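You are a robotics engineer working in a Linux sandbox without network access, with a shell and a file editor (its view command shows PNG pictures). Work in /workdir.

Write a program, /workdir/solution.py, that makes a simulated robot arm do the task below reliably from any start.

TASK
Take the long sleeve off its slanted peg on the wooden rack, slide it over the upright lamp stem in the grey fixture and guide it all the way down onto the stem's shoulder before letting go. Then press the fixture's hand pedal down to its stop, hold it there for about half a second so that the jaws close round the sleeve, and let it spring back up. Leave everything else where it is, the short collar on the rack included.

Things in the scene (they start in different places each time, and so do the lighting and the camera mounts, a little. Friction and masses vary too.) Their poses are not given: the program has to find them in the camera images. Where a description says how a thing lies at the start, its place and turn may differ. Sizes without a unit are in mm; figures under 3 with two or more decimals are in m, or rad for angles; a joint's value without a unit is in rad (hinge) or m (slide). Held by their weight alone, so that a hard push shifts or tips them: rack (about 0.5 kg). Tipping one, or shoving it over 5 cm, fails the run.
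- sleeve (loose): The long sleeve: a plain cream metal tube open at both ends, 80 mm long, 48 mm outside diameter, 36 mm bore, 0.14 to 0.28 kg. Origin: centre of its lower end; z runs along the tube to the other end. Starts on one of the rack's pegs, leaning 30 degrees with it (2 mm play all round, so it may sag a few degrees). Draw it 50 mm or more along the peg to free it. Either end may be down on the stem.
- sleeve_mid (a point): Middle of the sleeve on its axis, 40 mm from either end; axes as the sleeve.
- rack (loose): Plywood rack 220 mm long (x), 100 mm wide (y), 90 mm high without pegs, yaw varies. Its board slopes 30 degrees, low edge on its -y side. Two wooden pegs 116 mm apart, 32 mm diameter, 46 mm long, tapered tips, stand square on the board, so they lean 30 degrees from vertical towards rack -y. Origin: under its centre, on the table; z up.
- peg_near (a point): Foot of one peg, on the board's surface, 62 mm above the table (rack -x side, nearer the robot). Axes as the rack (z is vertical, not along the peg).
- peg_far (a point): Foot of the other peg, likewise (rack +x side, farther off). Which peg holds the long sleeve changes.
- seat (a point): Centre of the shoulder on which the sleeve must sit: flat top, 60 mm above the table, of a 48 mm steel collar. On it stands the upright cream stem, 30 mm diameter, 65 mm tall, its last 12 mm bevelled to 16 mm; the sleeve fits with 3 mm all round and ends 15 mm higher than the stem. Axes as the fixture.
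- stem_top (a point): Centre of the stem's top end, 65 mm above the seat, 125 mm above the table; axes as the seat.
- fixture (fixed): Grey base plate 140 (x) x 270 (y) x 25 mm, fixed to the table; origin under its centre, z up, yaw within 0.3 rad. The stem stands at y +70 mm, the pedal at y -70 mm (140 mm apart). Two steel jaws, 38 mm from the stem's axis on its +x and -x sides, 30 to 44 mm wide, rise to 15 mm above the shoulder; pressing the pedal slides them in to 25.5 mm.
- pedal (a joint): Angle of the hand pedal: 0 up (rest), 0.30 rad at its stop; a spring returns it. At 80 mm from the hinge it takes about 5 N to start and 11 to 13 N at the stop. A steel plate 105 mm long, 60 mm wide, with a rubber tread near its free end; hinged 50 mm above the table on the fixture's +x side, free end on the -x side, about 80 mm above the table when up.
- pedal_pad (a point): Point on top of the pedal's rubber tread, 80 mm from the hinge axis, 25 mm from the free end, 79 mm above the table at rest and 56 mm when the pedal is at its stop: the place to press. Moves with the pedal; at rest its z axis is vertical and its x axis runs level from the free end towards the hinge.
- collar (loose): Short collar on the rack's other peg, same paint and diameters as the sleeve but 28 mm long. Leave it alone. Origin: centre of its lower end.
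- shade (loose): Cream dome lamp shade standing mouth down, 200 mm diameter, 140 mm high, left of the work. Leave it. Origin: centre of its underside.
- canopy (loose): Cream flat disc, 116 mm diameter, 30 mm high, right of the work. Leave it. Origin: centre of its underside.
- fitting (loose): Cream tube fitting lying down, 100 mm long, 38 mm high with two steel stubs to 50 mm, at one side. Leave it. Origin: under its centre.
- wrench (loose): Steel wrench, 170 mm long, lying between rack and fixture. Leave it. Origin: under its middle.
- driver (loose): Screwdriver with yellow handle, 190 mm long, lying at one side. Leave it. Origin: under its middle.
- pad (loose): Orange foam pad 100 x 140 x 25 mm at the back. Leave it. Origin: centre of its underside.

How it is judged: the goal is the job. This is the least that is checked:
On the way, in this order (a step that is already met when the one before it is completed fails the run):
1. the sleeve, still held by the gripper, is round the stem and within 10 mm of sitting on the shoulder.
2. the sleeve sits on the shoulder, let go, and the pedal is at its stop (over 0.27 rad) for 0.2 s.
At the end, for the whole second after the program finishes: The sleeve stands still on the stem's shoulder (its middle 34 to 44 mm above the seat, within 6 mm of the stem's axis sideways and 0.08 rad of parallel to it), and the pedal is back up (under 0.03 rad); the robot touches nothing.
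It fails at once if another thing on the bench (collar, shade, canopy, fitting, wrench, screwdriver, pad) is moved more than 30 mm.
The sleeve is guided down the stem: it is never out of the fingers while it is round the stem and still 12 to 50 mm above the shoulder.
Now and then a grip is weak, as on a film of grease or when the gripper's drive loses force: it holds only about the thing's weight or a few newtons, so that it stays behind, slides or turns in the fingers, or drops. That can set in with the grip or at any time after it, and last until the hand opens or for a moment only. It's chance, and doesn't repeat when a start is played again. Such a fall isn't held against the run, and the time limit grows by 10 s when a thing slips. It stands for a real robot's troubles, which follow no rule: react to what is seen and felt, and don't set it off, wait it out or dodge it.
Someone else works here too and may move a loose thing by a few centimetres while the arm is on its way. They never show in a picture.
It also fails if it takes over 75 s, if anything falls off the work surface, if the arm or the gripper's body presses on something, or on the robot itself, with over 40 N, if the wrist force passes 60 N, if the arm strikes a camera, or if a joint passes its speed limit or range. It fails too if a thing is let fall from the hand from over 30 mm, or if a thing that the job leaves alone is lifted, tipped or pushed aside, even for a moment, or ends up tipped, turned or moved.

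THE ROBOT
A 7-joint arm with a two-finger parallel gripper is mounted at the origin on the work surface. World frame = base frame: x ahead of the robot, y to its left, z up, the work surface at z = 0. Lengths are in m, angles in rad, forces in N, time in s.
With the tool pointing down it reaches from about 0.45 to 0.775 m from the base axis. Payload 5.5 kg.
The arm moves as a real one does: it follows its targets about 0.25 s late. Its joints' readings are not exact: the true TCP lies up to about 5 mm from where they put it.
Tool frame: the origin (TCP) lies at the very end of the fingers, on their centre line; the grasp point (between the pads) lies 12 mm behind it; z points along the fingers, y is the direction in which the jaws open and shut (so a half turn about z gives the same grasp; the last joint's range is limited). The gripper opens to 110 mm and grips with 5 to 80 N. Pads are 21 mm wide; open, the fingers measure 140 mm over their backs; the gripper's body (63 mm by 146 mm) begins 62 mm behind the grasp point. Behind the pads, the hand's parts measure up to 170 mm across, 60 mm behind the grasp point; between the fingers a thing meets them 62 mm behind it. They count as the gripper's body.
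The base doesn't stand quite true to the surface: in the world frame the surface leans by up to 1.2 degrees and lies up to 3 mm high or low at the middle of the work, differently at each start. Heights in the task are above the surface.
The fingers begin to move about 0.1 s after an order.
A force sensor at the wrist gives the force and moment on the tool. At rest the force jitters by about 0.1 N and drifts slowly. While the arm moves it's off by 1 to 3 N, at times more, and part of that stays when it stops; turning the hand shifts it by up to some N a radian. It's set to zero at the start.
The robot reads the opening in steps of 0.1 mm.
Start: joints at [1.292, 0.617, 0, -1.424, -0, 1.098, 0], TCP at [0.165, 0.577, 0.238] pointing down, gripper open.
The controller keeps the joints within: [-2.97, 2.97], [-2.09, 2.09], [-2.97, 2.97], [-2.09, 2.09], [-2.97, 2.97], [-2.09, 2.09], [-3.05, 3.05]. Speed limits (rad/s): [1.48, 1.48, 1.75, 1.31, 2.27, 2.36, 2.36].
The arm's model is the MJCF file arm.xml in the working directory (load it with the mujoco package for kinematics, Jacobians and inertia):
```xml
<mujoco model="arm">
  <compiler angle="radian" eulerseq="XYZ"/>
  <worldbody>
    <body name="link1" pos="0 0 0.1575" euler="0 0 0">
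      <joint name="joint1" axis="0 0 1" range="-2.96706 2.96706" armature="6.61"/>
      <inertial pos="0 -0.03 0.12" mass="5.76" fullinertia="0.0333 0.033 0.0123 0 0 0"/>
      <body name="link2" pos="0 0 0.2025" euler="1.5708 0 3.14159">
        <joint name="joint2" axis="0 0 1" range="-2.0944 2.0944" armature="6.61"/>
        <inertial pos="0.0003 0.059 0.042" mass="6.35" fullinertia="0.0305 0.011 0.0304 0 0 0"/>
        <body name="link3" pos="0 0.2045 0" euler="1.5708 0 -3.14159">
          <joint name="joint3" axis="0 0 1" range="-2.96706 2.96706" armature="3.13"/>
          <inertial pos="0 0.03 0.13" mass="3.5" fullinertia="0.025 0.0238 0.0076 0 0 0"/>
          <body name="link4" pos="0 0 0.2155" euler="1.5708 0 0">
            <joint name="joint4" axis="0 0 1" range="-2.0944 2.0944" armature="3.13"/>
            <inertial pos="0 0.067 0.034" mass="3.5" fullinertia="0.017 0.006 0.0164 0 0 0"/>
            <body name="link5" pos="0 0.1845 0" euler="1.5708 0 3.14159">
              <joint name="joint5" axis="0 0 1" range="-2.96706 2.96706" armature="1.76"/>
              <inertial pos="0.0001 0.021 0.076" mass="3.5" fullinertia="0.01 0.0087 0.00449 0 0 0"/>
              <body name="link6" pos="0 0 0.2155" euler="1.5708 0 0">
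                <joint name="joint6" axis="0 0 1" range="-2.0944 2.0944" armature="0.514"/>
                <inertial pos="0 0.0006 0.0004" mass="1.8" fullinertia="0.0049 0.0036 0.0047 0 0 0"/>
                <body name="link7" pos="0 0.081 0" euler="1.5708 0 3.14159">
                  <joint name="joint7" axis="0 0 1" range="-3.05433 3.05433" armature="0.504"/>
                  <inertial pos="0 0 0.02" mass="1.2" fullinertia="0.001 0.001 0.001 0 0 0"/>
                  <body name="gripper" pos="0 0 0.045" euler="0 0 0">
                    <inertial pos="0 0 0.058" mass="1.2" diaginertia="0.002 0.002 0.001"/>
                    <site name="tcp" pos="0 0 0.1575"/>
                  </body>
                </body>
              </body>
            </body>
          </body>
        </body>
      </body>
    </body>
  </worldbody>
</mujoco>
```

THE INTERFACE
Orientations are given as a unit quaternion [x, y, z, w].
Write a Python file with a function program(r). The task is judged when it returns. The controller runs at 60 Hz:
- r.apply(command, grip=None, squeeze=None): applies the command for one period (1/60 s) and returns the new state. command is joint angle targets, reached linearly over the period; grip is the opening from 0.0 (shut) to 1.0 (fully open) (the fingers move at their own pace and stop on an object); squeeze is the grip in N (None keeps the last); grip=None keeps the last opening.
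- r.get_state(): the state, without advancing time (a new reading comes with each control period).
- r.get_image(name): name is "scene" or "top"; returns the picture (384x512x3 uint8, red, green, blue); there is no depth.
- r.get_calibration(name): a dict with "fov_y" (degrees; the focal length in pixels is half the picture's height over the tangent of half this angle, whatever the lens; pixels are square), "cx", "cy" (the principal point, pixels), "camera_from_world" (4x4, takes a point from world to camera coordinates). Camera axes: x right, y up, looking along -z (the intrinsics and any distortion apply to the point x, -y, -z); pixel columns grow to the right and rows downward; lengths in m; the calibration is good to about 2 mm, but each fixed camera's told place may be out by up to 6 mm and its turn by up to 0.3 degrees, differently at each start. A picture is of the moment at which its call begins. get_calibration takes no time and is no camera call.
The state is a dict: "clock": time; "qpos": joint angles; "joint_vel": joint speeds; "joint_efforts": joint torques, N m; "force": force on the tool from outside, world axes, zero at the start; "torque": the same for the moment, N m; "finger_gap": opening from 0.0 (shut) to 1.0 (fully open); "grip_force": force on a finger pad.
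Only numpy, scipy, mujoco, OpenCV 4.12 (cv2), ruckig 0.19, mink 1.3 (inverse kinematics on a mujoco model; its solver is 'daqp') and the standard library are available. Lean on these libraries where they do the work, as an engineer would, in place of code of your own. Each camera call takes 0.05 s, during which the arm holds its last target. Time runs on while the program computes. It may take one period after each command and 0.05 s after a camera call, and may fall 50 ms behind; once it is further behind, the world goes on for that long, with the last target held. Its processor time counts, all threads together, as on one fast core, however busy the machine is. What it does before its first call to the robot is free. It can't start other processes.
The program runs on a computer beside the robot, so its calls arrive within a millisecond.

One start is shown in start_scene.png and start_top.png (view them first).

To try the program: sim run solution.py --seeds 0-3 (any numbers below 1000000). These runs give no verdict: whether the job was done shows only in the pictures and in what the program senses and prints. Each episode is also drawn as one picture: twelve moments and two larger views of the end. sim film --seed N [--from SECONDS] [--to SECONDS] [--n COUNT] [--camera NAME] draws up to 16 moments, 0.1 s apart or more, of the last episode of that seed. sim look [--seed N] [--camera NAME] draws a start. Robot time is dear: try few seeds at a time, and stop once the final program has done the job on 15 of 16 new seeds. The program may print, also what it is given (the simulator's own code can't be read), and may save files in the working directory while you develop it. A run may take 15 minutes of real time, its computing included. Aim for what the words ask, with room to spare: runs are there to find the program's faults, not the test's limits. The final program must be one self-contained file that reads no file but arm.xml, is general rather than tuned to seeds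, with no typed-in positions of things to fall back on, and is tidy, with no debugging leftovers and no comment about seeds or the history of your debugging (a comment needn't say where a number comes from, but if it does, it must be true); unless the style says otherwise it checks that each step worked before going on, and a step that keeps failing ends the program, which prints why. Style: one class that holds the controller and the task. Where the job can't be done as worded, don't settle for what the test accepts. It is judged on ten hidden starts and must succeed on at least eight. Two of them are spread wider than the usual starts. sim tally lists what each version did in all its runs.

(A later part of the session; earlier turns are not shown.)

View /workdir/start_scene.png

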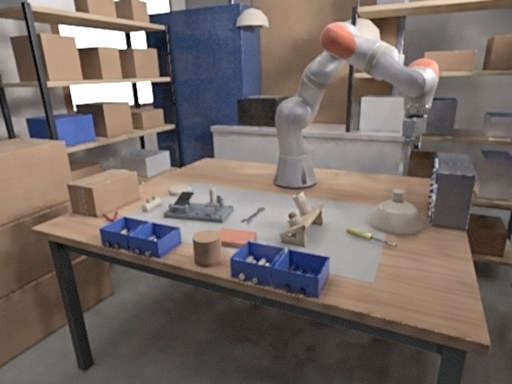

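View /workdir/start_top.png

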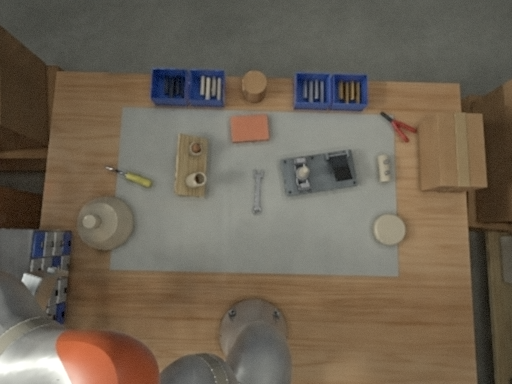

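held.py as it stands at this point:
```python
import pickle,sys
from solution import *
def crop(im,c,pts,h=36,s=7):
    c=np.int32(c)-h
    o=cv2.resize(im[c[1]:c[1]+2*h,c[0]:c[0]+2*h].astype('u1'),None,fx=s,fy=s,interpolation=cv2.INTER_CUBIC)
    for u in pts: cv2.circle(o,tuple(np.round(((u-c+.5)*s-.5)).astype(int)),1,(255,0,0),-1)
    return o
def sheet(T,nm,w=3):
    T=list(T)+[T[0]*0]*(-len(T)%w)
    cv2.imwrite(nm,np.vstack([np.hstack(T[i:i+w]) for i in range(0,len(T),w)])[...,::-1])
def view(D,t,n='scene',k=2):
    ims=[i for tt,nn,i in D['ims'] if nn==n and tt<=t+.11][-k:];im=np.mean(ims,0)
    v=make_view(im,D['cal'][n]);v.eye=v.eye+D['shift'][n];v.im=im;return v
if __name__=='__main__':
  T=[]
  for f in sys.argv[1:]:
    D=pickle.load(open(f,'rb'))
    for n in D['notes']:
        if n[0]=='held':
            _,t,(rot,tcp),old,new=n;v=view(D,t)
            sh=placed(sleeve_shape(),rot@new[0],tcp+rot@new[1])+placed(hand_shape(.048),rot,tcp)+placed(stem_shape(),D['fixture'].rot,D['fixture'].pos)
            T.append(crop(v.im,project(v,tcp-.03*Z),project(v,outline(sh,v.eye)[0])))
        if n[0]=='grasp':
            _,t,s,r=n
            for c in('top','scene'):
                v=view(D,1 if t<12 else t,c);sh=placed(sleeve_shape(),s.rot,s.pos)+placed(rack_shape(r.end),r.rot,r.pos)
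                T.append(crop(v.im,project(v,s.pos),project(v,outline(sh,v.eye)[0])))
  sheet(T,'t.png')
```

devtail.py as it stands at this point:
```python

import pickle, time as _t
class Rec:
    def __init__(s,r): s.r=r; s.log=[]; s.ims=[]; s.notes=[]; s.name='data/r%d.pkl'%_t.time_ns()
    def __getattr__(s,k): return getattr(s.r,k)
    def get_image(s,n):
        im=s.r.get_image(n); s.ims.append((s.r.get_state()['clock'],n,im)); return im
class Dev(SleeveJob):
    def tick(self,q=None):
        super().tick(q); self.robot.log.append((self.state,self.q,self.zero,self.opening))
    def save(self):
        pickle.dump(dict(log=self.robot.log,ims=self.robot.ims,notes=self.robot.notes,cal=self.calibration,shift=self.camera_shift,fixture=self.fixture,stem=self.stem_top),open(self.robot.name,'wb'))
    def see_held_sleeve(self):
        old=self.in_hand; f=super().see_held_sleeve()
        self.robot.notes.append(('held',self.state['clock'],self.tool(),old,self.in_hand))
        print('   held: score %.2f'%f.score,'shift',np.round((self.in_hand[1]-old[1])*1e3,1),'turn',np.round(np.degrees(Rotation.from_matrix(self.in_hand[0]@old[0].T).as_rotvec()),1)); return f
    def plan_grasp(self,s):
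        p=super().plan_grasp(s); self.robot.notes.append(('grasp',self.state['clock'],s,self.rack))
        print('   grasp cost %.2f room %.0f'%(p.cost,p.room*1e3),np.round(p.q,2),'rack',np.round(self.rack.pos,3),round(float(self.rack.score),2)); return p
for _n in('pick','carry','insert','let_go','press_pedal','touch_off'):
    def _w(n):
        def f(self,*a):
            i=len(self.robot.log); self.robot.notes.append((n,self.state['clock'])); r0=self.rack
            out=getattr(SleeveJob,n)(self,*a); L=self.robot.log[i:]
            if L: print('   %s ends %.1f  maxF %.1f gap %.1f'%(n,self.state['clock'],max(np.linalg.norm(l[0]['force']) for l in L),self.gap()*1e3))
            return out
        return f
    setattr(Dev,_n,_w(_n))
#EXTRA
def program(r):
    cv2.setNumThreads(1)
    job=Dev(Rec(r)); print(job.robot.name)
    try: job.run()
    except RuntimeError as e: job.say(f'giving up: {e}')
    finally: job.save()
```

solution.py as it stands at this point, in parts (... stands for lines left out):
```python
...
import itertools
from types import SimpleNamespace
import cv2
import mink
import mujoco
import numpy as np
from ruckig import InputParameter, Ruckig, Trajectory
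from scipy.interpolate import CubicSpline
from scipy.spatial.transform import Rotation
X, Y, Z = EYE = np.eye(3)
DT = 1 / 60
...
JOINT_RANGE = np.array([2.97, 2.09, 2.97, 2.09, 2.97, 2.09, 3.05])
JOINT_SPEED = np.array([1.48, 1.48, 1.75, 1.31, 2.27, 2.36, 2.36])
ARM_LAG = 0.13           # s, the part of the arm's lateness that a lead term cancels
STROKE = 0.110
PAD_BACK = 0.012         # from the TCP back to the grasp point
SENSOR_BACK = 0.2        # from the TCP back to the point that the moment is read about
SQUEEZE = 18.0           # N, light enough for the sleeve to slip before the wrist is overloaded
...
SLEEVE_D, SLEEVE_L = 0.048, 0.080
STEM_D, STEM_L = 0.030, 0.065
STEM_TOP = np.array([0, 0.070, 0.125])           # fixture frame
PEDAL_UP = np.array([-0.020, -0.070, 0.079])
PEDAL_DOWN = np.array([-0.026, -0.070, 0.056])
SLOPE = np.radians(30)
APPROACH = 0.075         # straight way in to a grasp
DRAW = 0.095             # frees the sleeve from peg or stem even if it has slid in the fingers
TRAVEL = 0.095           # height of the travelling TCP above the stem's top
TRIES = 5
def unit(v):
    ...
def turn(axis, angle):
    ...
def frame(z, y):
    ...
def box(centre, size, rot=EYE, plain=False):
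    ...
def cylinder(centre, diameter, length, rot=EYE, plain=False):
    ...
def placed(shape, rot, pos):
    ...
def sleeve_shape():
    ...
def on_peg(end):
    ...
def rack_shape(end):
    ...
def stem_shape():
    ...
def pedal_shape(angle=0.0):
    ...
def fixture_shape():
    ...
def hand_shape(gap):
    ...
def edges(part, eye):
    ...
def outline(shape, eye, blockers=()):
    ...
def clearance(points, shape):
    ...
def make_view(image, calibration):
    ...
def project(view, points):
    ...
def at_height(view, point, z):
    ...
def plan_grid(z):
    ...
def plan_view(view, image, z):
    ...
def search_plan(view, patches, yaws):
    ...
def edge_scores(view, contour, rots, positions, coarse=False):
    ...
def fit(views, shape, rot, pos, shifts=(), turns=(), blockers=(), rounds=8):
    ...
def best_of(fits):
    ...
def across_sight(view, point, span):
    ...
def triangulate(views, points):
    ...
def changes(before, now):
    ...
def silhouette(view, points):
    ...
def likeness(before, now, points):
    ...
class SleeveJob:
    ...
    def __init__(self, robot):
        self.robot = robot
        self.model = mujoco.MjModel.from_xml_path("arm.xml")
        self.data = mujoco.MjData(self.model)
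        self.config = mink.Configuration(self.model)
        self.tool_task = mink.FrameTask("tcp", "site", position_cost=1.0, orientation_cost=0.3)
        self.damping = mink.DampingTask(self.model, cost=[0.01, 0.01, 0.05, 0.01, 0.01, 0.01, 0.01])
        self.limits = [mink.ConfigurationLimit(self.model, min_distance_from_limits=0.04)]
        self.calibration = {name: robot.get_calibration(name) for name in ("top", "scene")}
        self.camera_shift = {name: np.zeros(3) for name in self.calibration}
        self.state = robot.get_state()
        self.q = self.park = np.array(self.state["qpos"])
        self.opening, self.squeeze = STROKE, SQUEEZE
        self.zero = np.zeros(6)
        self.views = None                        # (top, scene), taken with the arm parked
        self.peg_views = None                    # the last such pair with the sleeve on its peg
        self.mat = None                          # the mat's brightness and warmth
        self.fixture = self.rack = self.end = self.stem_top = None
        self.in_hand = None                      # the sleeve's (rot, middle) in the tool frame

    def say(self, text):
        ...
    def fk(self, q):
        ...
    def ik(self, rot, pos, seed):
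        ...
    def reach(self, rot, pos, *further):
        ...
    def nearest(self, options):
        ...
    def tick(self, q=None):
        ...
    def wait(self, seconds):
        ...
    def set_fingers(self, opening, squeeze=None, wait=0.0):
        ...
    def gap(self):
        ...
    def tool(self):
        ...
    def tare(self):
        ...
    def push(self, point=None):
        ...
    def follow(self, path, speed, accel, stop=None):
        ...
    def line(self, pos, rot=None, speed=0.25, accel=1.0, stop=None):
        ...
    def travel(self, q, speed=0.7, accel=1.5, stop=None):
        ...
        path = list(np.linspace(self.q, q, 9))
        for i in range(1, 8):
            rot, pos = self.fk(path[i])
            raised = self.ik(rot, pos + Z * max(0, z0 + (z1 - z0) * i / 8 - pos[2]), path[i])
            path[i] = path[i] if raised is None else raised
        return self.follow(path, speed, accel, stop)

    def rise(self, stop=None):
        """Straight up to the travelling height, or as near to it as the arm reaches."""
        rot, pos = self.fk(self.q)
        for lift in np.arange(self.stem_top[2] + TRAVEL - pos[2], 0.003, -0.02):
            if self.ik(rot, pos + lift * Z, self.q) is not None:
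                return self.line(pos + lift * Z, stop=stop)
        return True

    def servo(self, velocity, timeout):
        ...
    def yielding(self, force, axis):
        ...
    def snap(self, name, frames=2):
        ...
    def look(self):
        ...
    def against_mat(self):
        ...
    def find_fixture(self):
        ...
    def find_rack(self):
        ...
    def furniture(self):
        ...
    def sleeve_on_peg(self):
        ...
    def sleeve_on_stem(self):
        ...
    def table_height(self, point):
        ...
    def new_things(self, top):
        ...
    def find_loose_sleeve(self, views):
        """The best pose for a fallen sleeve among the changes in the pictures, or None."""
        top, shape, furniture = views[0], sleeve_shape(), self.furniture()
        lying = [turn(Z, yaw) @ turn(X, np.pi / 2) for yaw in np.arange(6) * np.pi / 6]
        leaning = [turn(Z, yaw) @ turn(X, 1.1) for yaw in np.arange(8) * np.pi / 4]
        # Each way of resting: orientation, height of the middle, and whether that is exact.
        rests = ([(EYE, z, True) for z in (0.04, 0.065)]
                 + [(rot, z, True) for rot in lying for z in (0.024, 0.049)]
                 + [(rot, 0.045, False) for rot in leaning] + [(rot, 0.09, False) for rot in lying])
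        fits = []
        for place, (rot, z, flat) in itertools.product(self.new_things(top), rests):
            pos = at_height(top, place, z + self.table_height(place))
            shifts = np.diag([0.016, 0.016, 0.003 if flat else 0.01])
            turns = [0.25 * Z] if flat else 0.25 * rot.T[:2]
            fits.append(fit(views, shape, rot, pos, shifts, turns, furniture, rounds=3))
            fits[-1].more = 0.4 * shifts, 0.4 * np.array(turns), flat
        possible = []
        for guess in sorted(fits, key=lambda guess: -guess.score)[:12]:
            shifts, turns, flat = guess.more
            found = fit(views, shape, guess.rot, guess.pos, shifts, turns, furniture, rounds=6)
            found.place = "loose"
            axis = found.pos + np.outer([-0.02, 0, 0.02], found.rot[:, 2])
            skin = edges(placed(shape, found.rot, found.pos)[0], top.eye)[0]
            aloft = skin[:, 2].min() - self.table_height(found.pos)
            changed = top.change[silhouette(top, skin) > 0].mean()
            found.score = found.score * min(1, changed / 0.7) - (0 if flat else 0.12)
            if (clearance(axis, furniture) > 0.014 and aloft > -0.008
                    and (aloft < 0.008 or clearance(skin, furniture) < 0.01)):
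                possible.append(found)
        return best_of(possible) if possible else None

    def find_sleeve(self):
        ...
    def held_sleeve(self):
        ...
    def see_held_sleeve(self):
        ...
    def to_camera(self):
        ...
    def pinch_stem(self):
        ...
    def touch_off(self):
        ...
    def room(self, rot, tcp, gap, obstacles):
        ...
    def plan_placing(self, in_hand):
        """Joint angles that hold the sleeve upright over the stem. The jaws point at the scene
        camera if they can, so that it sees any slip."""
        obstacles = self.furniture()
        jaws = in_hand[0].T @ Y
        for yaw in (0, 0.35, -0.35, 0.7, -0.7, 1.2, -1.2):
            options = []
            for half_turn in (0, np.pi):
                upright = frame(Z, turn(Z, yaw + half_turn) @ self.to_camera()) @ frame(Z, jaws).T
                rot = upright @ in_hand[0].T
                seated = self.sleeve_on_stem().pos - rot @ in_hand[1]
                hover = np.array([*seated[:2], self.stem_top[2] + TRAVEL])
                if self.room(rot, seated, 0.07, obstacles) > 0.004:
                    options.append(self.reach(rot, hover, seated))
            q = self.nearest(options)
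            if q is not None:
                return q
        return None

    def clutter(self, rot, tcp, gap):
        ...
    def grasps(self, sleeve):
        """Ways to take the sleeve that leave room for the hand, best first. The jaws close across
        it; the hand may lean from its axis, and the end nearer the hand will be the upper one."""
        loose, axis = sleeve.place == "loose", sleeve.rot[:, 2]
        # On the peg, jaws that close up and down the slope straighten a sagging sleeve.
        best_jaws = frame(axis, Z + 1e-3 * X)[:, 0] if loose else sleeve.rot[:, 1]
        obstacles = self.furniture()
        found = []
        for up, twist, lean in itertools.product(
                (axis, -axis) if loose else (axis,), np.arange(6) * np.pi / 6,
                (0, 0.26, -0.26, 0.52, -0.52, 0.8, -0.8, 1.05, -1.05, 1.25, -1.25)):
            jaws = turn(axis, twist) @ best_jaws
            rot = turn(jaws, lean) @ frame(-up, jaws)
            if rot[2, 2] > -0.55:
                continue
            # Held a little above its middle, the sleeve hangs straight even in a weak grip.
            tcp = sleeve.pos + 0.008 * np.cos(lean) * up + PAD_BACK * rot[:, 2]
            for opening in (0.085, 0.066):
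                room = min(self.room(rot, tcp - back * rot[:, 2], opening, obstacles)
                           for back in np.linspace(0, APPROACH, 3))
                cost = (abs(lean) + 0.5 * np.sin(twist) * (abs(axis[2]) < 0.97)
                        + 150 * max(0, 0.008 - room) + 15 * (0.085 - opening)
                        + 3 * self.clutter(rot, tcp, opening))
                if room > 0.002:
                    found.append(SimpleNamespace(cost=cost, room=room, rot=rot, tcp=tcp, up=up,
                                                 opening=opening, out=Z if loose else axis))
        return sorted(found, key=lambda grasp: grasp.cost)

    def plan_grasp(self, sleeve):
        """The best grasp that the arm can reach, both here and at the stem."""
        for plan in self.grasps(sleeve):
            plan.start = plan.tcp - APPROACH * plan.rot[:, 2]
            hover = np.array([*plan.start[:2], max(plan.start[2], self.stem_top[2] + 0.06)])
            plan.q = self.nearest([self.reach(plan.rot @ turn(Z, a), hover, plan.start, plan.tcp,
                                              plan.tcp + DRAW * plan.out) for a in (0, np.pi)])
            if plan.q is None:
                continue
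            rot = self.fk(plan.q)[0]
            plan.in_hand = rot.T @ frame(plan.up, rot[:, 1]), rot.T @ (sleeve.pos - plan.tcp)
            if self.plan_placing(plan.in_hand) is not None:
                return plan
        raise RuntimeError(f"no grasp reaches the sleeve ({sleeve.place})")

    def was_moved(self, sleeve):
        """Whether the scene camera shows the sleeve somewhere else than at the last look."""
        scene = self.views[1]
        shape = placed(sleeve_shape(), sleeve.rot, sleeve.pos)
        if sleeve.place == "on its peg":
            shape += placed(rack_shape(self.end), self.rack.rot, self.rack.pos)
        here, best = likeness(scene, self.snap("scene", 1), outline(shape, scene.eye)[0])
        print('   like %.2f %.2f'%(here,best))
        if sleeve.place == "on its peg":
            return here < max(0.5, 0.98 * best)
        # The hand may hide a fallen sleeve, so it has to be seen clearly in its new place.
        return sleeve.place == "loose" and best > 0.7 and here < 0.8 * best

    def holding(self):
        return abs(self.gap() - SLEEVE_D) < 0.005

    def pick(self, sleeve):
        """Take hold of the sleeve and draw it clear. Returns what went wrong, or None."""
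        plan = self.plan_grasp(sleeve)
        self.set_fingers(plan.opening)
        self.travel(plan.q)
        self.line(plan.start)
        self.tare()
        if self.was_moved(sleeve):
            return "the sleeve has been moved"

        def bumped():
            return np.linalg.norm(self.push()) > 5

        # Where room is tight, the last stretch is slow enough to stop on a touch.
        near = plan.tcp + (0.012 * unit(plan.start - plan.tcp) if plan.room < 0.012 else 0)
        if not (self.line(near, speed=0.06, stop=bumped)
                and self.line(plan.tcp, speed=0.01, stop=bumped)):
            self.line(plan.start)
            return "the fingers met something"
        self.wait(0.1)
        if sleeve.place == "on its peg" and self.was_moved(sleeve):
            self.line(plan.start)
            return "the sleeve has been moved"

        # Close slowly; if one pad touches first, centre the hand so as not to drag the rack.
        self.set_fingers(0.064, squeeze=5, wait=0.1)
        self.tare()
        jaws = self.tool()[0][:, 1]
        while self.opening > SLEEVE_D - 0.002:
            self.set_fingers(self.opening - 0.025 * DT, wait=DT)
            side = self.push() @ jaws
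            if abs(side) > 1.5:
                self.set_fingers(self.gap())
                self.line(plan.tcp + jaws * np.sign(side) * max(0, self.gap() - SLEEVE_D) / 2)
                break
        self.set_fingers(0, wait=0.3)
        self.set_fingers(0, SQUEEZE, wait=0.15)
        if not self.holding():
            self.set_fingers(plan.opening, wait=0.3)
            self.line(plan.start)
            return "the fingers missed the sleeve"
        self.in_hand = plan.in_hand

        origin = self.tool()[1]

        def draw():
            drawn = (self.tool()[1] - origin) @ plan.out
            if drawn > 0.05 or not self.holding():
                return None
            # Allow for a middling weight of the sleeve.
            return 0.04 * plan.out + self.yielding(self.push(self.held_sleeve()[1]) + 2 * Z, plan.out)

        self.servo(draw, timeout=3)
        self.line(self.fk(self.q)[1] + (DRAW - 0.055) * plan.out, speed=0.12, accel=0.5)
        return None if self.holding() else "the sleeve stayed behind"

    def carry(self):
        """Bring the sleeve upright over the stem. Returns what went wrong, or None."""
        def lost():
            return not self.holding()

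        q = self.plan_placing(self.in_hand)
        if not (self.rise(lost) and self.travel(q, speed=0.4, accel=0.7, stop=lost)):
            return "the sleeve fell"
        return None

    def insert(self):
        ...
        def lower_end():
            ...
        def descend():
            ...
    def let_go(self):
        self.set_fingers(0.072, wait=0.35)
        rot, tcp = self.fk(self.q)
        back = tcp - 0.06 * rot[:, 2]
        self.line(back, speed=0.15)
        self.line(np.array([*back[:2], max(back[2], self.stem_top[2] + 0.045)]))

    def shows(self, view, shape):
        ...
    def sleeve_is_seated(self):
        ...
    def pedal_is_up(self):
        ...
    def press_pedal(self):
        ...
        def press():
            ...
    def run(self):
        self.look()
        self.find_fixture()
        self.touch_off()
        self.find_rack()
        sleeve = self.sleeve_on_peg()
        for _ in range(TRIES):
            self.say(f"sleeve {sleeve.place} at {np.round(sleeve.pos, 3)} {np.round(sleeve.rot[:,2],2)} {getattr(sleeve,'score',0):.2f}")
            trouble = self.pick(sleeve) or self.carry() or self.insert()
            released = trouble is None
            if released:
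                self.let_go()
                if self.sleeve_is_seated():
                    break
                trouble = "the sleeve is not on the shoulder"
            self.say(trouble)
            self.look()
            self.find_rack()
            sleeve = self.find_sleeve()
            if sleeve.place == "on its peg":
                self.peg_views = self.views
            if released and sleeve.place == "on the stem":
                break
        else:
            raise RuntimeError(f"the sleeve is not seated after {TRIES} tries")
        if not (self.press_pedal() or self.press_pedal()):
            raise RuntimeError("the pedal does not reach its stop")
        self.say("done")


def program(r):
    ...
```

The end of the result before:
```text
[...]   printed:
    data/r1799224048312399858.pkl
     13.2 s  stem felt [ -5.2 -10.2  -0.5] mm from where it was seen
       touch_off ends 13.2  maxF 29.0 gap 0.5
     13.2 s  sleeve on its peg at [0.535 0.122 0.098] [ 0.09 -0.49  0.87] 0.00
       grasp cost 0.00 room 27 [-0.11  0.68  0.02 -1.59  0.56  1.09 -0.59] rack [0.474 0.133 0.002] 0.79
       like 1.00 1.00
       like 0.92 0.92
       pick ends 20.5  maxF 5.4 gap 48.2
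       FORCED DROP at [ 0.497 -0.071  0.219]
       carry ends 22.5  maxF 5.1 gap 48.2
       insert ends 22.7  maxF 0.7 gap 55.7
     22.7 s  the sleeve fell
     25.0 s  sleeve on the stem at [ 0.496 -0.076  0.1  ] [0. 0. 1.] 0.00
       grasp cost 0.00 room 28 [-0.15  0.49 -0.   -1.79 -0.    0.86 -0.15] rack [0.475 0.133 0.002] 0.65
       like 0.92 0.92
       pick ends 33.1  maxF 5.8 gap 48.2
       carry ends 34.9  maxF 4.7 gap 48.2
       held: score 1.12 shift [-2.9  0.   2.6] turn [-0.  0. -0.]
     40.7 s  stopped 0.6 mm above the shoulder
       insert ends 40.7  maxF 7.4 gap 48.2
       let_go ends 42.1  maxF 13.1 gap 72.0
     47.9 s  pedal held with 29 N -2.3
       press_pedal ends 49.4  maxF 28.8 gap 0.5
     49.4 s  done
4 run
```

```bash
cd /workdir; cat > dv.py <<'E'
from held import *
import glob
T=[]
for f in sorted(glob.glob('data/r*')):
    D=pickle.load(open(f,'rb'));v=view(D,99,'top')
    T.append(cv2.resize(np.clip(v.im[70:250,130:390]*1.2,0,255).astype('u1'),None,fx=2.8,fy=2.8,interpolation=cv2.INTER_CUBIC))
sheet(T,'t.png',2)
E
python dv.py; ls pics | tail -5
```

View /workdir/t.png

```text
film_33_19.png
film_37_12.png
film_37_13.png
film_37_17.png
film_37_19.png
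```

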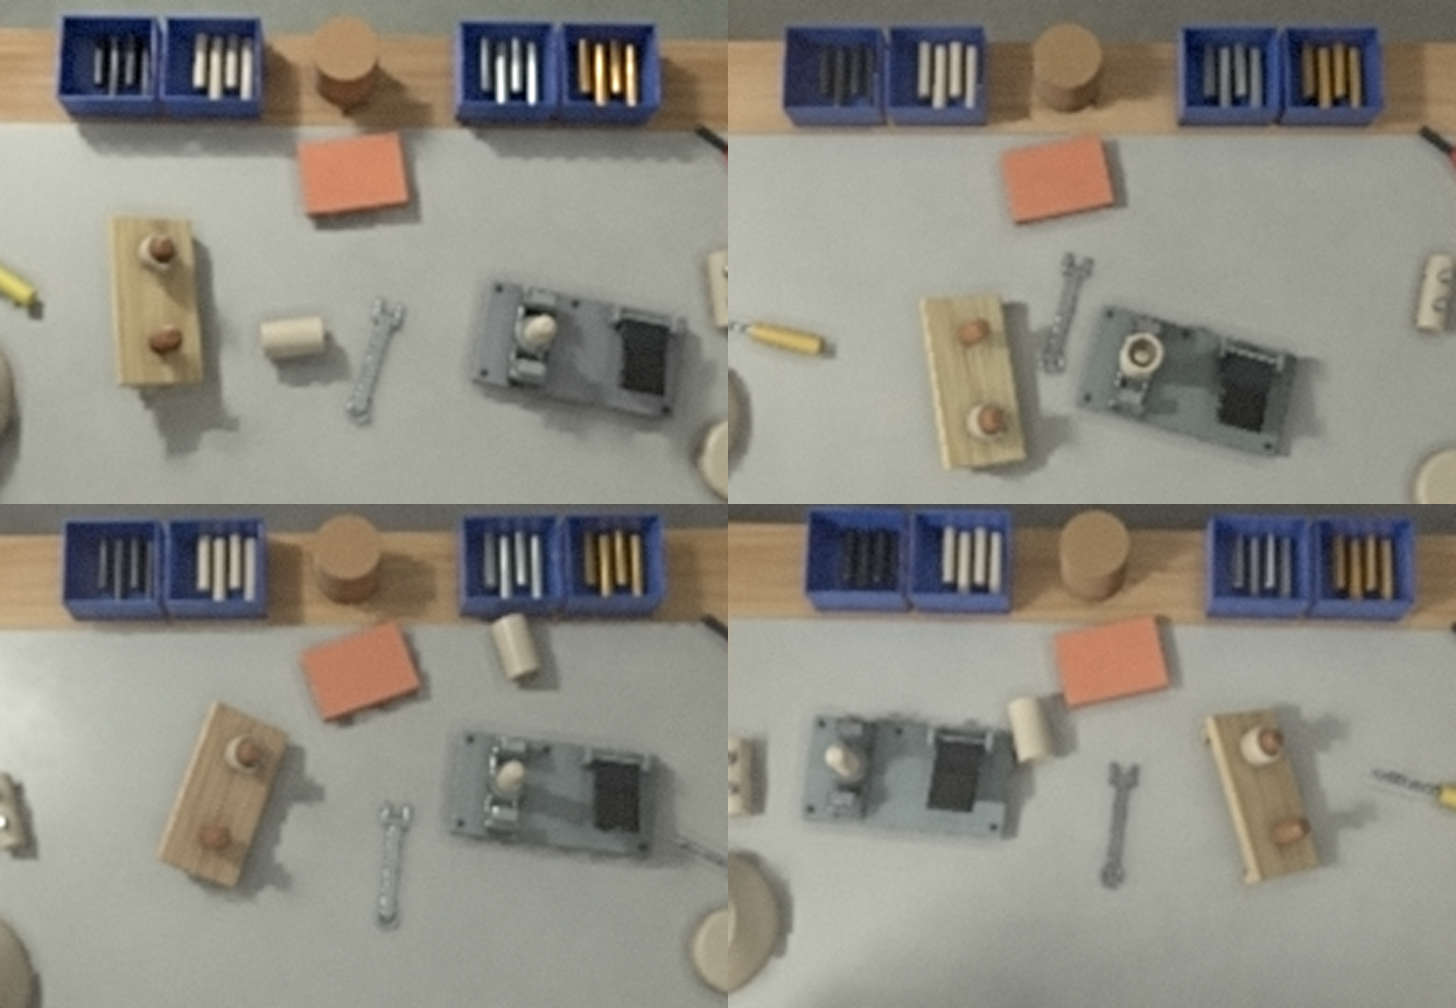

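```bash
cd /workdir; python - <<'E'
exec(open('ed.py').read())
rep("(0 if flat else 0.12)","(0 if flat else 0.2)")
rep('''    def rise(self, stop=None):
        """Straight up to the travelling height, or as near to it as the arm reaches."""
        rot, pos = self.fk(self.q)
        for lift in np.arange(self.stem_top[2] + TRAVEL - pos[2], 0.003, -0.02):''','''    def rise(self, height=TRAVEL, stop=None):
        """Straight up to a height above the stem's top, or as near to it as the arm reaches."""
        rot, pos = self.fk(self.q)
        for lift in np.arange(self.stem_top[2] + height - pos[2], 0.003, -0.01):''')
rep("self.rise(lost)","self.rise(stop=lost)")
between("        rot, tcp = self.fk(self.q)\n        back = tcp","    def shows",'''        self.rise(0.045)

''')
rep("options.append(self.reach(rot, hover, seated))","options.append(self.reach(rot, hover, seated - 0.01 * Z))")
rep('''opening=opening, out=Z if loose else axis))''','''width=SLEEVE_D, opening=opening,
                                                 out=Z if loose else axis))''')
between("    def plan_grasp(","    def was_moved",'''    def end_grasps(self, sleeve):
        """Ways to pinch a lying sleeve by the tops of its two ends."""
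        axis, found = sleeve.rot[:, 2], []
        for lean in (0, 0.35, -0.35, 0.7, -0.7) if abs(axis[2]) < 0.5 else ():
            rot = turn(axis, lean) @ frame(unit(axis * axis[2] - Z), axis)
            tcp = sleeve.pos - 0.008 * rot[:, 2]
            room = self.room(rot, tcp, 0.1, self.furniture())
            if room > 0.002:
                found.append(SimpleNamespace(cost=9, room=room, rot=rot, tcp=tcp, up=axis,
                                             width=SLEEVE_L, opening=0.1, out=Z))
        return found

    def plan_grasp(self, sleeve):
        """The best grasp that the arm can reach, both here and at the stem. Failing that, a pinch
        by the ends with which the sleeve can be moved into the open."""
        for plan in self.grasps(sleeve) + self.end_grasps(sleeve):
            plan.start = plan.tcp - APPROACH * plan.rot[:, 2]
            hover = np.array([*plan.start[:2], max(plan.start[2], self.stem_top[2] + 0.06)])
            plan.q = self.nearest([self.reach(plan.rot @ turn(Z, a), hover, plan.start, plan.tcp,
                                              plan.tcp + DRAW * plan.out) for a in (0, np.pi)])
            if plan.q is None:
                continue
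            rot = self.fk(plan.q)[0]
            plan.by_ends = plan.width == SLEEVE_L
            plan.in_hand = (rot.T @ frame(plan.up, rot[:, 0 if plan.by_ends else 1]),
                            rot.T @ (sleeve.pos - plan.tcp))
            if plan.by_ends or self.plan_placing(plan.in_hand) is not None:
                return plan
        raise RuntimeError(f"no grasp reaches the sleeve ({sleeve.place})")

''')
rep("return abs(self.gap() - SLEEVE_D) < 0.005","return abs(self.gap() - self.width) < 0.005")
rep("        self.in_hand = None     ","        self.width = SLEEVE_D                    # the finger gap while the sleeve is held\n        self.in_hand = None     ")
rep('''    def pick(self, sleeve):
        """Take hold of the sleeve and draw it clear. Returns what went wrong, or None."""
        plan = self.plan_grasp(sleeve)
''','''    def pick(self, sleeve, plan):
        """Take hold of the sleeve and draw it clear. Returns what went wrong, or None."""
        self.width, self.in_hand = plan.width, plan.in_hand
''')
rep("        self.in_hand = plan.in_hand\n\n","\n")
rep("self.set_fingers(0.064, squeeze=5, wait=0.1)","self.set_fingers(plan.width + 0.016, squeeze=5, wait=0.1)")
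rep("self.opening > SLEEVE_D - 0.002","self.opening > plan.width - 0.002")
rep("max(0, self.gap() - SLEEVE_D) / 2","max(0, self.gap() - plan.width) / 2")
rep('''    def carry(self):''','''    def set_aside(self):
        """Lay the sleeve, held by its ends, on the nearest clear stretch of the mat."""
        dark, warm = self.against_mat()
        bare = plan_view(self.views[0], (abs(dark) < 0.25) & (warm < 0.4), 0.01) > 0.9
        room = cv2.distanceTransform(np.uint8(bare), cv2.DIST_L2, 3) * 0.005
        grid, middle = plan_grid(0), self.held_sleeve()[1]
        reachable = abs(np.hypot(grid[..., 0], grid[..., 1]) - 0.56) < 0.09
        merit = np.minimum(room, 0.1) - 0.1 * np.linalg.norm((grid - middle)[..., :2], axis=2)
        spot = grid[reachable][merit[reachable].argmax()]
        self.rise(0.06)
        rot, tcp = self.fk(self.q)
        down = spot + (self.table_height(spot) + SLEEVE_D / 2) * Z - rot @ self.in_hand[1]
        self.line(np.array([*down[:2], tcp[2]]))
        self.line(down + 0.012 * Z)
        self.wait(0.1)
        self.tare()
        self.servo(lambda: None if self.push()[2] > 2 else -0.01 * Z, timeout=2)
        self.set_fingers(0.1, wait=0.3)
        return "the sleeve has been laid in the open"

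    def carry(self):''')
rep('''            trouble = self.pick(sleeve) or self.carry() or self.insert()
''','''            plan = self.plan_grasp(sleeve)
            trouble = self.pick(sleeve, plan)
            if trouble is None:
                trouble = self.set_aside() if plan.by_ends else self.carry() or self.insert()
''')
save()
E
. mk.sh; mk drop.txt; mv data/r* drops; sim run dev.py --seeds 12,17,15 | grep -v drawn
```

```text
seed 12: ran (49.64 s, 1.46 s of it while the program computed)
  peaks (forces smoothed over 0.04 s; joint_speed as a share of its limit): {'wrist_N': 25.96, 'joint_speed': 0.7}
  printed:
    data/r1799224194099614007.pkl
     10.0 s  stem felt [-2.7 -4.3  4.8] mm from where it was seen
       touch_off ends 10.0  maxF 24.3 gap 0.5
     10.0 s  sleeve on its peg at [0.513 0.231 0.098] [ 0.06 -0.5   0.87] 0.00
       grasp cost 0.00 room 27 [ 0.08  0.61  0.03 -1.7   0.64  0.95 -0.43] rack [0.568 0.259 0.002] 0.74
       like 1.00 1.00
       like 0.96 0.96
       pick ends 17.4  maxF 5.6 gap 48.0
       FORCED DROP at [0.518 0.186 0.222]
       carry ends 18.3  maxF 3.9 gap 55.9
     18.3 s  the sleeve fell
     20.5 s  sleeve loose at [0.51  0.05  0.027] [0.21 0.98 0.  ] 0.66
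       grasp cost 0.80 room 8 [-0.42  0.62  0.03 -1.84  0.87  1.06  0.8 ] rack [0.568 0.259 0.002] 0.59
       like 1.06 1.06
       pick ends 31.0  maxF 5.8 gap 48.3
       carry ends 34.6  maxF 4.0 gap 48.3
       held: score 1.23 shift [-5.1  0.  -0.6] turn [-0. -0.  0.]
     40.0 s  stopped 2.9 mm above the shoulder
       insert ends 40.0  maxF 7.2 gap 48.3
       let_go ends 41.1  maxF 8.9 gap 72.0
     46.6 s  pedal held with 26 N 0.4
       press_pedal ends 48.2  maxF 26.3 gap 0.5
     48.2 s  done
seed 17: ran (68.63 s, 3.1 s of it while the program computed)
  peaks (forces smoothed over 0.04 s; joint_speed as a share of its limit): {'wrist_N': 29.9, 'joint_speed': 0.7}
  printed:
    data/r1799224194125460276.pkl
      8.9 s  stem felt [  7.1 -11.5   7.5] mm from where it was seen
       touch_off ends 8.9  maxF 20.0 gap 0.5
      8.9 s  sleeve on its peg at [ 0.538 -0.253  0.094] [ 0.14 -0.48  0.87] 0.00
       grasp cost 0.00 room 27 [-0.63  0.99  0.01 -0.96  0.31  1.61 -0.95] rack [ 0.588 -0.216 -0.002] 0.86
       like 1.00 1.00
       like 0.91 0.91
       pick ends 16.7  maxF 12.6 gap 48.2
       FORCED DROP at [ 0.652 -0.022  0.227]
       carry ends 18.9  maxF 6.6 gap 55.9
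     18.9 s  the sleeve fell
     21.0 s  sleeve loose at [0.672 0.096 0.027] [0.99 0.17 0.  ] 0.86
       grasp cost 9.00 room 25 [ 0.14  0.84  0.   -1.15 -0.    1.15  1.54] rack [ 0.588 -0.217 -0.001] 0.69
       like 1.00 1.00
       pick ends 30.0  maxF 5.9 gap 79.8
     35.4 s  the sleeve has been laid in the open
     38.6 s  sleeve loose at [0.446 0.178 0.026] [0.98 0.21 0.  ] 0.72
       grasp cost 1.61 room 4 [ 0.34  0.83  0.   -1.27  0.06  1.55  0.1 ] rack [ 0.588 -0.217 -0.002] 0.69
       like 0.99 0.99
       pick ends 49.0  maxF 5.1 gap 48.2
       carry ends 51.8  maxF 4.4 gap 48.2
       held: score 0.88 shift [ 4.5 -0.  -9.5] turn [0. 0. 0.]
     58.1 s  stopped 1.4 mm above the shoulder
       insert ends 58.1  maxF 6.8 gap 48.2
       let_go ends 59.2  maxF 7.9 gap 72.0
     65.5 s  pedal held with 26 N -2.9
       press_pedal ends 67.1  maxF 26.6 gap 0.5
     67.1 s  done
seed 15: ran (64.98 s, 7.4 s of it while the program computed)
  peaks (forces smoothed over 0.04 s; joint_speed as a share of its limit): {'wrist_N': 15.41, 'joint_speed': 0.7}
  printed:
    data/r1799224194091744309.pkl
      9.5 s  stem felt [ 1.9 -6.5  2. ] mm from where it was seen
       touch_off ends 9.5  maxF 17.9 gap 0.5
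      9.5 s  sleeve on its peg at [ 0.607 -0.183  0.09 ] [-0.02 -0.5   0.87] 0.00
       grasp cost 0.00 room 27 [-0.55  0.94  0.02 -1.08  0.45  1.4  -0.63] rack [ 0.551 -0.158 -0.005] 0.73
       like 1.02 1.02
       like 0.95 0.95
       pick ends 17.1  maxF 4.7 gap 48.2
       FORCED DROP at [ 0.628 -0.143  0.222]
       carry ends 18.8  maxF 6.2 gap 55.9
     18.8 s  the sleeve fell
     21.1 s  sleeve loose at [0.69  0.076 0.022] [-0.3  -0.95  0.  ] 0.80
       grasp cost 1.54 room 5 [-0.28  0.86  0.04 -1.36  0.87  1.08  1.12] rack [ 0.551 -0.158 -0.005] 0.62
       like 1.01 1.01
       pick ends 28.2  maxF 13.0 gap 66.0
     28.2 s  the fingers met something
     31.7 s  sleeve loose at [0.689 0.076 0.022] [-0.31 -0.95  0.  ] 0.81
       grasp cost 1.63 room 4 [-0.28  0.86  0.04 -1.37  0.88  1.07  1.12] rack [ 0.551 -0.158 -0.005] 0.62
       like 1.01 1.01
       pick ends 38.8  maxF 14.2 gap 66.0
     38.8 s  the fingers met something
     42.3 s  sleeve loose at [0.688 0.076 0.022] [-0.31 -0.95  0.  ] 0.80
       grasp cost 1.75 room 4 [-0.28  0.85  0.04 -1.38  0.88  1.06  1.12] rack [ 0.551 -0.158 -0.005] 0.62
       like 1.01 1.01
       pick ends 48.5  maxF 15.7 gap 66.0
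     48.5 s  the fingers met something
     52.0 s  sleeve loose at [0.689 0.077 0.022] [-0.3  -0.95  0.  ] 0.81
       grasp cost 1.60 room 5 [-0.28  0.86  0.04 -1.37  0.88  1.07  1.12] rack [ 0.551 -0.158 -0.005] 0.62
       like 1.01 1.01
       pick ends 58.9  maxF 11.8 gap 66.0
     58.9 s  the fingers met something
     62.4 s  giving up: the sleeve is not seated after 5 tries
3 run
```

```bash
cd /workdir; python - <<'E'
exec(open('ed.py').read())
rep("3 * self.clutter","10 * self.clutter")
rep("cost=9, room","cost=2.2 + abs(lean), room")
rep('''        """Ways to take the sleeve that leave room for the hand, best first. The jaws close across
        it; the hand may lean from its axis, and the end nearer the hand will be the upper one."""''','''        """Ways to take the sleeve that leave room for the hand. The jaws close across it; the
        hand may lean from its axis, and the end nearer the hand will be the upper one."""''')
rep("        return sorted(found, key=lambda grasp: grasp.cost)","        return found")
rep('''    def plan_grasp(self, sleeve):
        """The best grasp that the arm can reach, both here and at the stem. Failing that, a pinch
        by the ends with which the sleeve can be moved into the open."""
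        for plan in self.grasps(sleeve) + self.end_grasps(sleeve):
''','''    def plan_grasp(self, sleeve, hemmed_in):
        """The best grasp that the arm can reach, both here and at the stem. For a sleeve that is
        hemmed in, that is a pinch by the ends with which it can be moved into the open."""
        for plan in sorted(self.grasps(sleeve) + self.end_grasps(sleeve),
                           key=lambda plan: (hemmed_in and not plan.by_ends, plan.cost)):
''')
rep("            plan.by_ends = plan.width == SLEEVE_L\n","")
rep("width=SLEEVE_D, opening=opening,","by_ends=False, opening=opening,")
rep("width=SLEEVE_L, opening=0.1","by_ends=True, opening=0.1")
rep("self.width, self.in_hand = plan.width, plan.in_hand","self.width, self.in_hand = SLEEVE_L if plan.by_ends else SLEEVE_D, plan.in_hand")
s=s.replace("plan.width","self.width")
rep('''            plan = self.plan_grasp(sleeve)
            trouble = self.pick(sleeve, plan)
''','''            plan = self.plan_grasp(sleeve, hemmed_in)
            trouble = self.pick(sleeve, plan)
            hemmed_in = trouble == BLOCKED and not plan.by_ends
''')
rep("        sleeve = self.sleeve_on_peg()\n        for _","        sleeve, hemmed_in = self.sleeve_on_peg(), False\n        for _")
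rep('return "the fingers met something"','return BLOCKED')
rep("TRIES = 5\n",'TRIES = 5\nBLOCKED = "the fingers met something"\n')
save()
E
sed -i 's/def plan_grasp(self,s):/def plan_grasp(self,s,h):/; s/super().plan_grasp(s)/super().plan_grasp(s,h)/' devtail.py
. mk.sh; mk; mv data/r* drops; sim run dev.py --seeds 100-111 | grep -v drawn | grep -v "like [01]\.\(..\) [01]\.\1" | grep -v "printed\|touch_off ends"
```

```text
seed 100: ran (34.81 s, 0.41 s of it while the program computed)
  peaks (forces smoothed over 0.04 s; joint_speed as a share of its limit): {'wrist_N': 27.71, 'joint_speed': 0.7}
    data/r1799224356753270342.pkl
      9.7 s  stem felt [ 5.2  4.4 -0.4] mm from where it was seen
      9.7 s  sleeve on its peg at [ 0.598 -0.227  0.098] [ 0.18 -0.47  0.87] 0.00
       grasp cost 0.00 room 26 [-0.54  1.14  0.01 -0.69  0.31  1.72 -0.91] rack [ 0.644 -0.186  0.003] 0.84
       pick ends 17.4  maxF 5.3 gap 48.2
       carry ends 20.1  maxF 5.1 gap 48.2
       held: score 0.93 shift [4.4 0.  0.8] turn [ 0. -0.  0.]
     25.6 s  stopped 3.0 mm above the shoulder
       insert ends 25.6  maxF 6.9 gap 48.2
       let_go ends 26.7  maxF 10.1 gap 72.0
     31.9 s  pedal held with 28 N 0.2
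       press_pedal ends 33.4  maxF 28.2 gap 0.5
     33.4 s  done
seed 101: ran (34.2 s, 0.55 s of it while the program computed)
  peaks (forces smoothed over 0.04 s; joint_speed as a share of its limit): {'wrist_N': 25.83, 'joint_speed': 0.7}
    data/r1799224356911140133.pkl
     10.1 s  stem felt [-1.5 -2.9  0.7] mm from where it was seen
     10.1 s  sleeve on its peg at [0.65  0.222 0.093] [-0.16 -0.47  0.87] 0.00
       grasp cost 0.00 room 27 [ 0.07  0.72  0.03 -1.5   0.66  0.8  -0.01] rack [ 0.603  0.261 -0.002] 0.85
       pick ends 17.6  maxF 7.9 gap 48.2
       carry ends 19.5  maxF 4.4 gap 48.2
       held: score 1.06 shift [-2.2 -0.  -3.7] turn [ 0. -0.  0.]
     25.1 s  stopped 1.7 mm above the shoulder
       insert ends 25.1  maxF 7.1 gap 48.2
       let_go ends 26.2  maxF 10.4 gap 72.0
     31.2 s  pedal held with 26 N 0.5
       press_pedal ends 32.8  maxF 26.0 gap 0.5
     32.8 s  done
seed 102: ran (36.48 s, 0.57 s of it while the program computed)
  peaks (forces smoothed over 0.04 s; joint_speed as a share of its limit): {'wrist_N': 29.02, 'joint_speed': 0.7}
    data/r1799224356469327451.pkl
      9.9 s  stem felt [-2.8 -8.5  2.3] mm from where it was seen
      9.9 s  sleeve on its peg at [ 0.623 -0.195  0.09 ] [ 0.1  -0.49  0.87] 0.00
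       grasp cost 0.00 room 26 [-0.51  1.1   0.01 -0.78  0.38  1.63 -0.76] rack [ 0.562 -0.185 -0.006] 0.81
       pick ends 17.8  maxF 10.7 gap 48.2
       carry ends 20.5  maxF 4.5 gap 48.2
       held: score 1.01 shift [ 3.7 -0.  -2.1] turn [-0.  0.  0.]
     26.6 s  stopped -0.2 mm above the shoulder
       insert ends 26.6  maxF 7.5 gap 48.2
       let_go ends 27.7  maxF 11.1 gap 72.0
     33.4 s  pedal held with 29 N -2.2
       press_pedal ends 35.0  maxF 29.1 gap 0.5
     35.0 s  done
seed 103: ran (35.98 s, 0.47 s of it while the program computed)
  peaks (forces smoothed over 0.04 s; joint_speed as a share of its limit): {'wrist_N': 25.48, 'joint_speed': 0.7}
    data/r1799224356775077852.pkl
     10.4 s  stem felt [ -1.3 -13.8  -1. ] mm from where it was seen
     10.4 s  sleeve on its peg at [0.427 0.037 0.093] [ 0.08 -0.49  0.87] 0.00
       grasp cost 0.00 room 27 [-0.31  0.52  0.02 -1.88  0.53  1.06  2.34] rack [ 0.481  0.068 -0.003] 0.93
       pick ends 18.1  maxF 13.3 gap 48.2
       carry ends 20.1  maxF 4.6 gap 48.2
       held: score 1.28 shift [-0.2 -0.   3.5] turn [ 0.  0. -0.]
     26.7 s  stopped -2.3 mm above the shoulder
       insert ends 26.7  maxF 7.5 gap 48.2
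       let_go ends 27.8  maxF 10.1 gap 72.0
     33.0 s  pedal held with 25 N -0.4
       press_pedal ends 34.6  maxF 25.7 gap 0.5
     34.6 s  done
seed 104: ran (35.83 s, 0.47 s of it while the program computed)
  peaks (forces smoothed over 0.04 s; joint_speed as a share of its limit): {'wrist_N': 25.89, 'joint_speed': 0.7}
    data/r1799224421448237288.pkl
      9.1 s  stem felt [ 9.7 -5.5  3.2] mm from where it was seen
      9.1 s  sleeve on its peg at [ 0.509 -0.296  0.097] [-0.1  -0.49  0.87] 0.00
       grasp cost 0.00 room 27 [-0.79  0.87  0.02 -1.22  0.43  1.38 -0.74] rack [ 0.57  -0.286  0.002] 0.84
       pick ends 17.2  maxF 5.9 gap 48.2
       carry ends 20.4  maxF 4.8 gap 48.2
       held: score 1.09 shift [7.7 0.  1.8] turn [-0. -0.  0.]
     26.0 s  stopped 2.2 mm above the shoulder
       insert ends 26.0  maxF 6.0 gap 48.2
       let_go ends 27.0  maxF 7.7 gap 72.0
     32.8 s  pedal held with 26 N -1.5
       press_pedal ends 34.4  maxF 26.2 gap 0.5
     34.4 s  done
seed 105: ran (39.46 s, 0.39 s of it while the program computed)
  peaks (forces smoothed over 0.04 s; joint_speed as a share of its limit): {'wrist_N': 25.44, 'joint_speed': 0.7}
    data/r1799224431515215928.pkl
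     10.5 s  stem felt [ -4.4 -11.4   2.3] mm from where it was seen
     10.5 s  sleeve on its peg at [ 0.504 -0.242  0.099] [-0.18 -0.47  0.87] 0.00
       grasp cost 0.00 room 27 [-0.76  0.73  0.02 -1.49  0.51  1.18 -0.63] rack [ 0.458 -0.201  0.003] 0.85
       pick ends 18.5  maxF 6.1 gap 48.2
       carry ends 21.5  maxF 6.1 gap 48.2
       held: score 1.09 shift [ 1.2  0.  -0.5] turn [-0.  0. -0.]
     30.1 s  stopped -6.6 mm above the shoulder
       insert ends 30.1  maxF 6.2 gap 48.0
       let_go ends 31.2  maxF 7.9 gap 72.0
     36.5 s  pedal held with 26 N -0.2
       press_pedal ends 38.1  maxF 25.7 gap 0.5
     38.1 s  done
seed 106: ran (35.73 s, 0.39 s of it while the program computed)
  peaks (forces smoothed over 0.04 s; joint_speed as a share of its limit): {'wrist_N': 25.44, 'joint_speed': 0.7}
    data/r1799224432181794292.pkl
     10.7 s  stem felt [-1.  -0.3 -0.4] mm from where it was seen
     10.7 s  sleeve on its peg at [0.554 0.104 0.097] [-0.1  -0.49  0.87] 0.00
       grasp cost 0.00 room 27 [-0.15  0.6   0.03 -1.74  0.67  0.89 -0.39] rack [0.502 0.137 0.001] 0.81
       pick ends 18.2  maxF 4.5 gap 48.2
       carry ends 20.1  maxF 5.2 gap 48.2
       held: score 1.13 shift [-0.5 -0.  -1.6] turn [ 0. -0.  0.]
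     25.9 s  stopped 1.0 mm above the shoulder
       insert ends 25.9  maxF 6.3 gap 48.2
       let_go ends 27.0  maxF 8.9 gap 72.0
     32.7 s  pedal held with 25 N -2.2
       press_pedal ends 34.3  maxF 26.1 gap 0.5
     34.3 s  done
seed 107: ran (35.64 s, 0.38 s of it while the program computed)
  peaks (forces smoothed over 0.04 s; joint_speed as a share of its limit): {'wrist_N': 26.18, 'joint_speed': 0.7}
    data/r1799224432075114941.pkl
      9.3 s  stem felt [ 2.   5.5 -1.5] mm from where it was seen
      9.3 s  sleeve on its peg at [ 0.467 -0.283  0.098] [ 0.08 -0.49  0.87] 0.00
       grasp cost 0.00 room 27 [-0.75  0.89  0.01 -1.2   0.31  1.49 -0.99] rack [ 0.521 -0.252  0.002] 0.79
       pick ends 17.4  maxF 12.8 gap 48.2
       carry ends 20.6  maxF 4.5 gap 48.2
       held: score 1.15 shift [ 5.6 -0.  -0.4] turn [-0. -0.  0.]
     26.6 s  stopped 0.6 mm above the shoulder
       insert ends 26.6  maxF 7.1 gap 48.2
       let_go ends 27.6  maxF 9.9 gap 72.0
     32.7 s  pedal held with 26 N 0.3
       press_pedal ends 34.2  maxF 26.7 gap 0.5
     34.2 s  done
seed 108: ran (35.63 s, 0.35 s of it while the program computed)
  peaks (forces smoothed over 0.04 s; joint_speed as a share of its limit): {'wrist_N': 27.4, 'joint_speed': 0.7}
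    data/r1799224503207029045.pkl
      9.6 s  stem felt [ 0.4 -1.   6.4] mm from where it was seen
      9.6 s  sleeve on its peg at [ 0.396 -0.291  0.099] [-0.1  -0.49  0.87] 0.00
       grasp cost 0.00 room 27 [-0.92  0.7   0.02 -1.52  0.4   1.3  -0.89] rack [ 0.458 -0.281  0.003] 0.91
       pick ends 17.6  maxF 5.8 gap 48.2
       carry ends 20.5  maxF 5.0 gap 48.2
       held: score 1.01 shift [0.7 0.  3.1] turn [-0.  0.  0.]
     25.8 s  stopped 2.8 mm above the shoulder
       insert ends 25.8  maxF 8.2 gap 48.2
       let_go ends 26.9  maxF 11.2 gap 72.0
     32.6 s  pedal held with 27 N -2.4
       press_pedal ends 34.2  maxF 27.4 gap 0.5
     34.2 s  done
seed 109: ran (34.22 s, 0.35 s of it while the program computed)
  peaks (forces smoothed over 0.04 s; joint_speed as a share of its limit): {'wrist_N': 27.39, 'joint_speed': 0.7}
    data/r1799224510391856308.pkl
      9.9 s  stem felt [0.3 8.6 5.9] mm from where it was seen
      9.9 s  sleeve on its peg at [0.416 0.239 0.094] [ 0.19 -0.46  0.87] 0.00
       grasp cost 0.00 room 27 [ 0.14  0.52  0.02 -1.85  0.61  0.99 -0.62] rack [ 0.462  0.281 -0.001] 0.78
       pick ends 17.4  maxF 3.8 gap 48.3
       carry ends 19.6  maxF 4.1 gap 48.3
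       held: score 1.03 shift [-1.6 -0.  -1.8] turn [-0.  0.  0.]
     25.6 s  stopped 0.4 mm above the shoulder
       insert ends 25.6  maxF 8.9 gap 48.3
       let_go ends 26.7  maxF 12.5 gap 72.0
     31.3 s  pedal held with 28 N 1.9
       press_pedal ends 32.8  maxF 28.0 gap 0.5
     32.8 s  done
seed 110: ran (34.07 s, 0.52 s of it while the program computed)
  peaks (forces smoothed over 0.04 s; joint_speed as a share of its limit): {'wrist_N': 25.3, 'joint_speed': 0.7}
    data/r1799224510898875803.pkl
      9.3 s  stem felt [ 9.9 -4.2  2.1] mm from where it was seen
      9.3 s  sleeve on its peg at [0.558 0.197 0.099] [ 0.02 -0.5   0.87] 0.00
       grasp cost 0.00 room 26 [ 0.02  0.67  0.03 -1.6   0.63  0.98 -0.39] rack [0.615 0.222 0.003] 0.86
       pick ends 16.9  maxF 5.8 gap 48.2
       carry ends 18.9  maxF 5.8 gap 48.2
       held: score 1.03 shift [-1.4 -0.  -1.7] turn [-0.  0.  0.]
     24.5 s  stopped 2.6 mm above the shoulder
       insert ends 24.5  maxF 6.8 gap 48.2
       let_go ends 25.5  maxF 10.2 gap 72.0
     31.0 s  pedal held with 26 N -1.4
       press_pedal ends 32.6  maxF 26.3 gap 0.5
     32.6 s  done
seed 111: ran (35.71 s, 0.42 s of it while the program computed)
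  peaks (forces smoothed over 0.04 s; joint_speed as a share of its limit): {'wrist_N': 26.29, 'joint_speed': 0.7}
    data/r1799224535578013603.pkl
      9.7 s  stem felt [0.5 4.5 1.4] mm from where it was seen
      9.7 s  sleeve on its peg at [ 0.6   -0.312  0.099] [ 0.18 -0.47  0.87] 0.00
       grasp cost 0.26 room 27 [-0.72  1.14  0.01 -0.7   0.46  1.63  2.08] rack [ 0.538 -0.312  0.003] 0.69
       pick ends 17.6  maxF 13.6 gap 48.2
       carry ends 20.4  maxF 4.2 gap 48.2
       held: score 0.50 shift [-0.8 -0.  -0.2] turn [-0.  0.  0.]
     26.7 s  stopped -1.5 mm above the shoulder
       insert ends 26.7  maxF 7.2 gap 48.2
       let_go ends 27.8  maxF 9.3 gap 72.0
     32.8 s  pedal held with 26 N 0.6
       press_pedal ends 34.3  maxF 26.9 gap 0.5
     34.3 s  done
12 run
```

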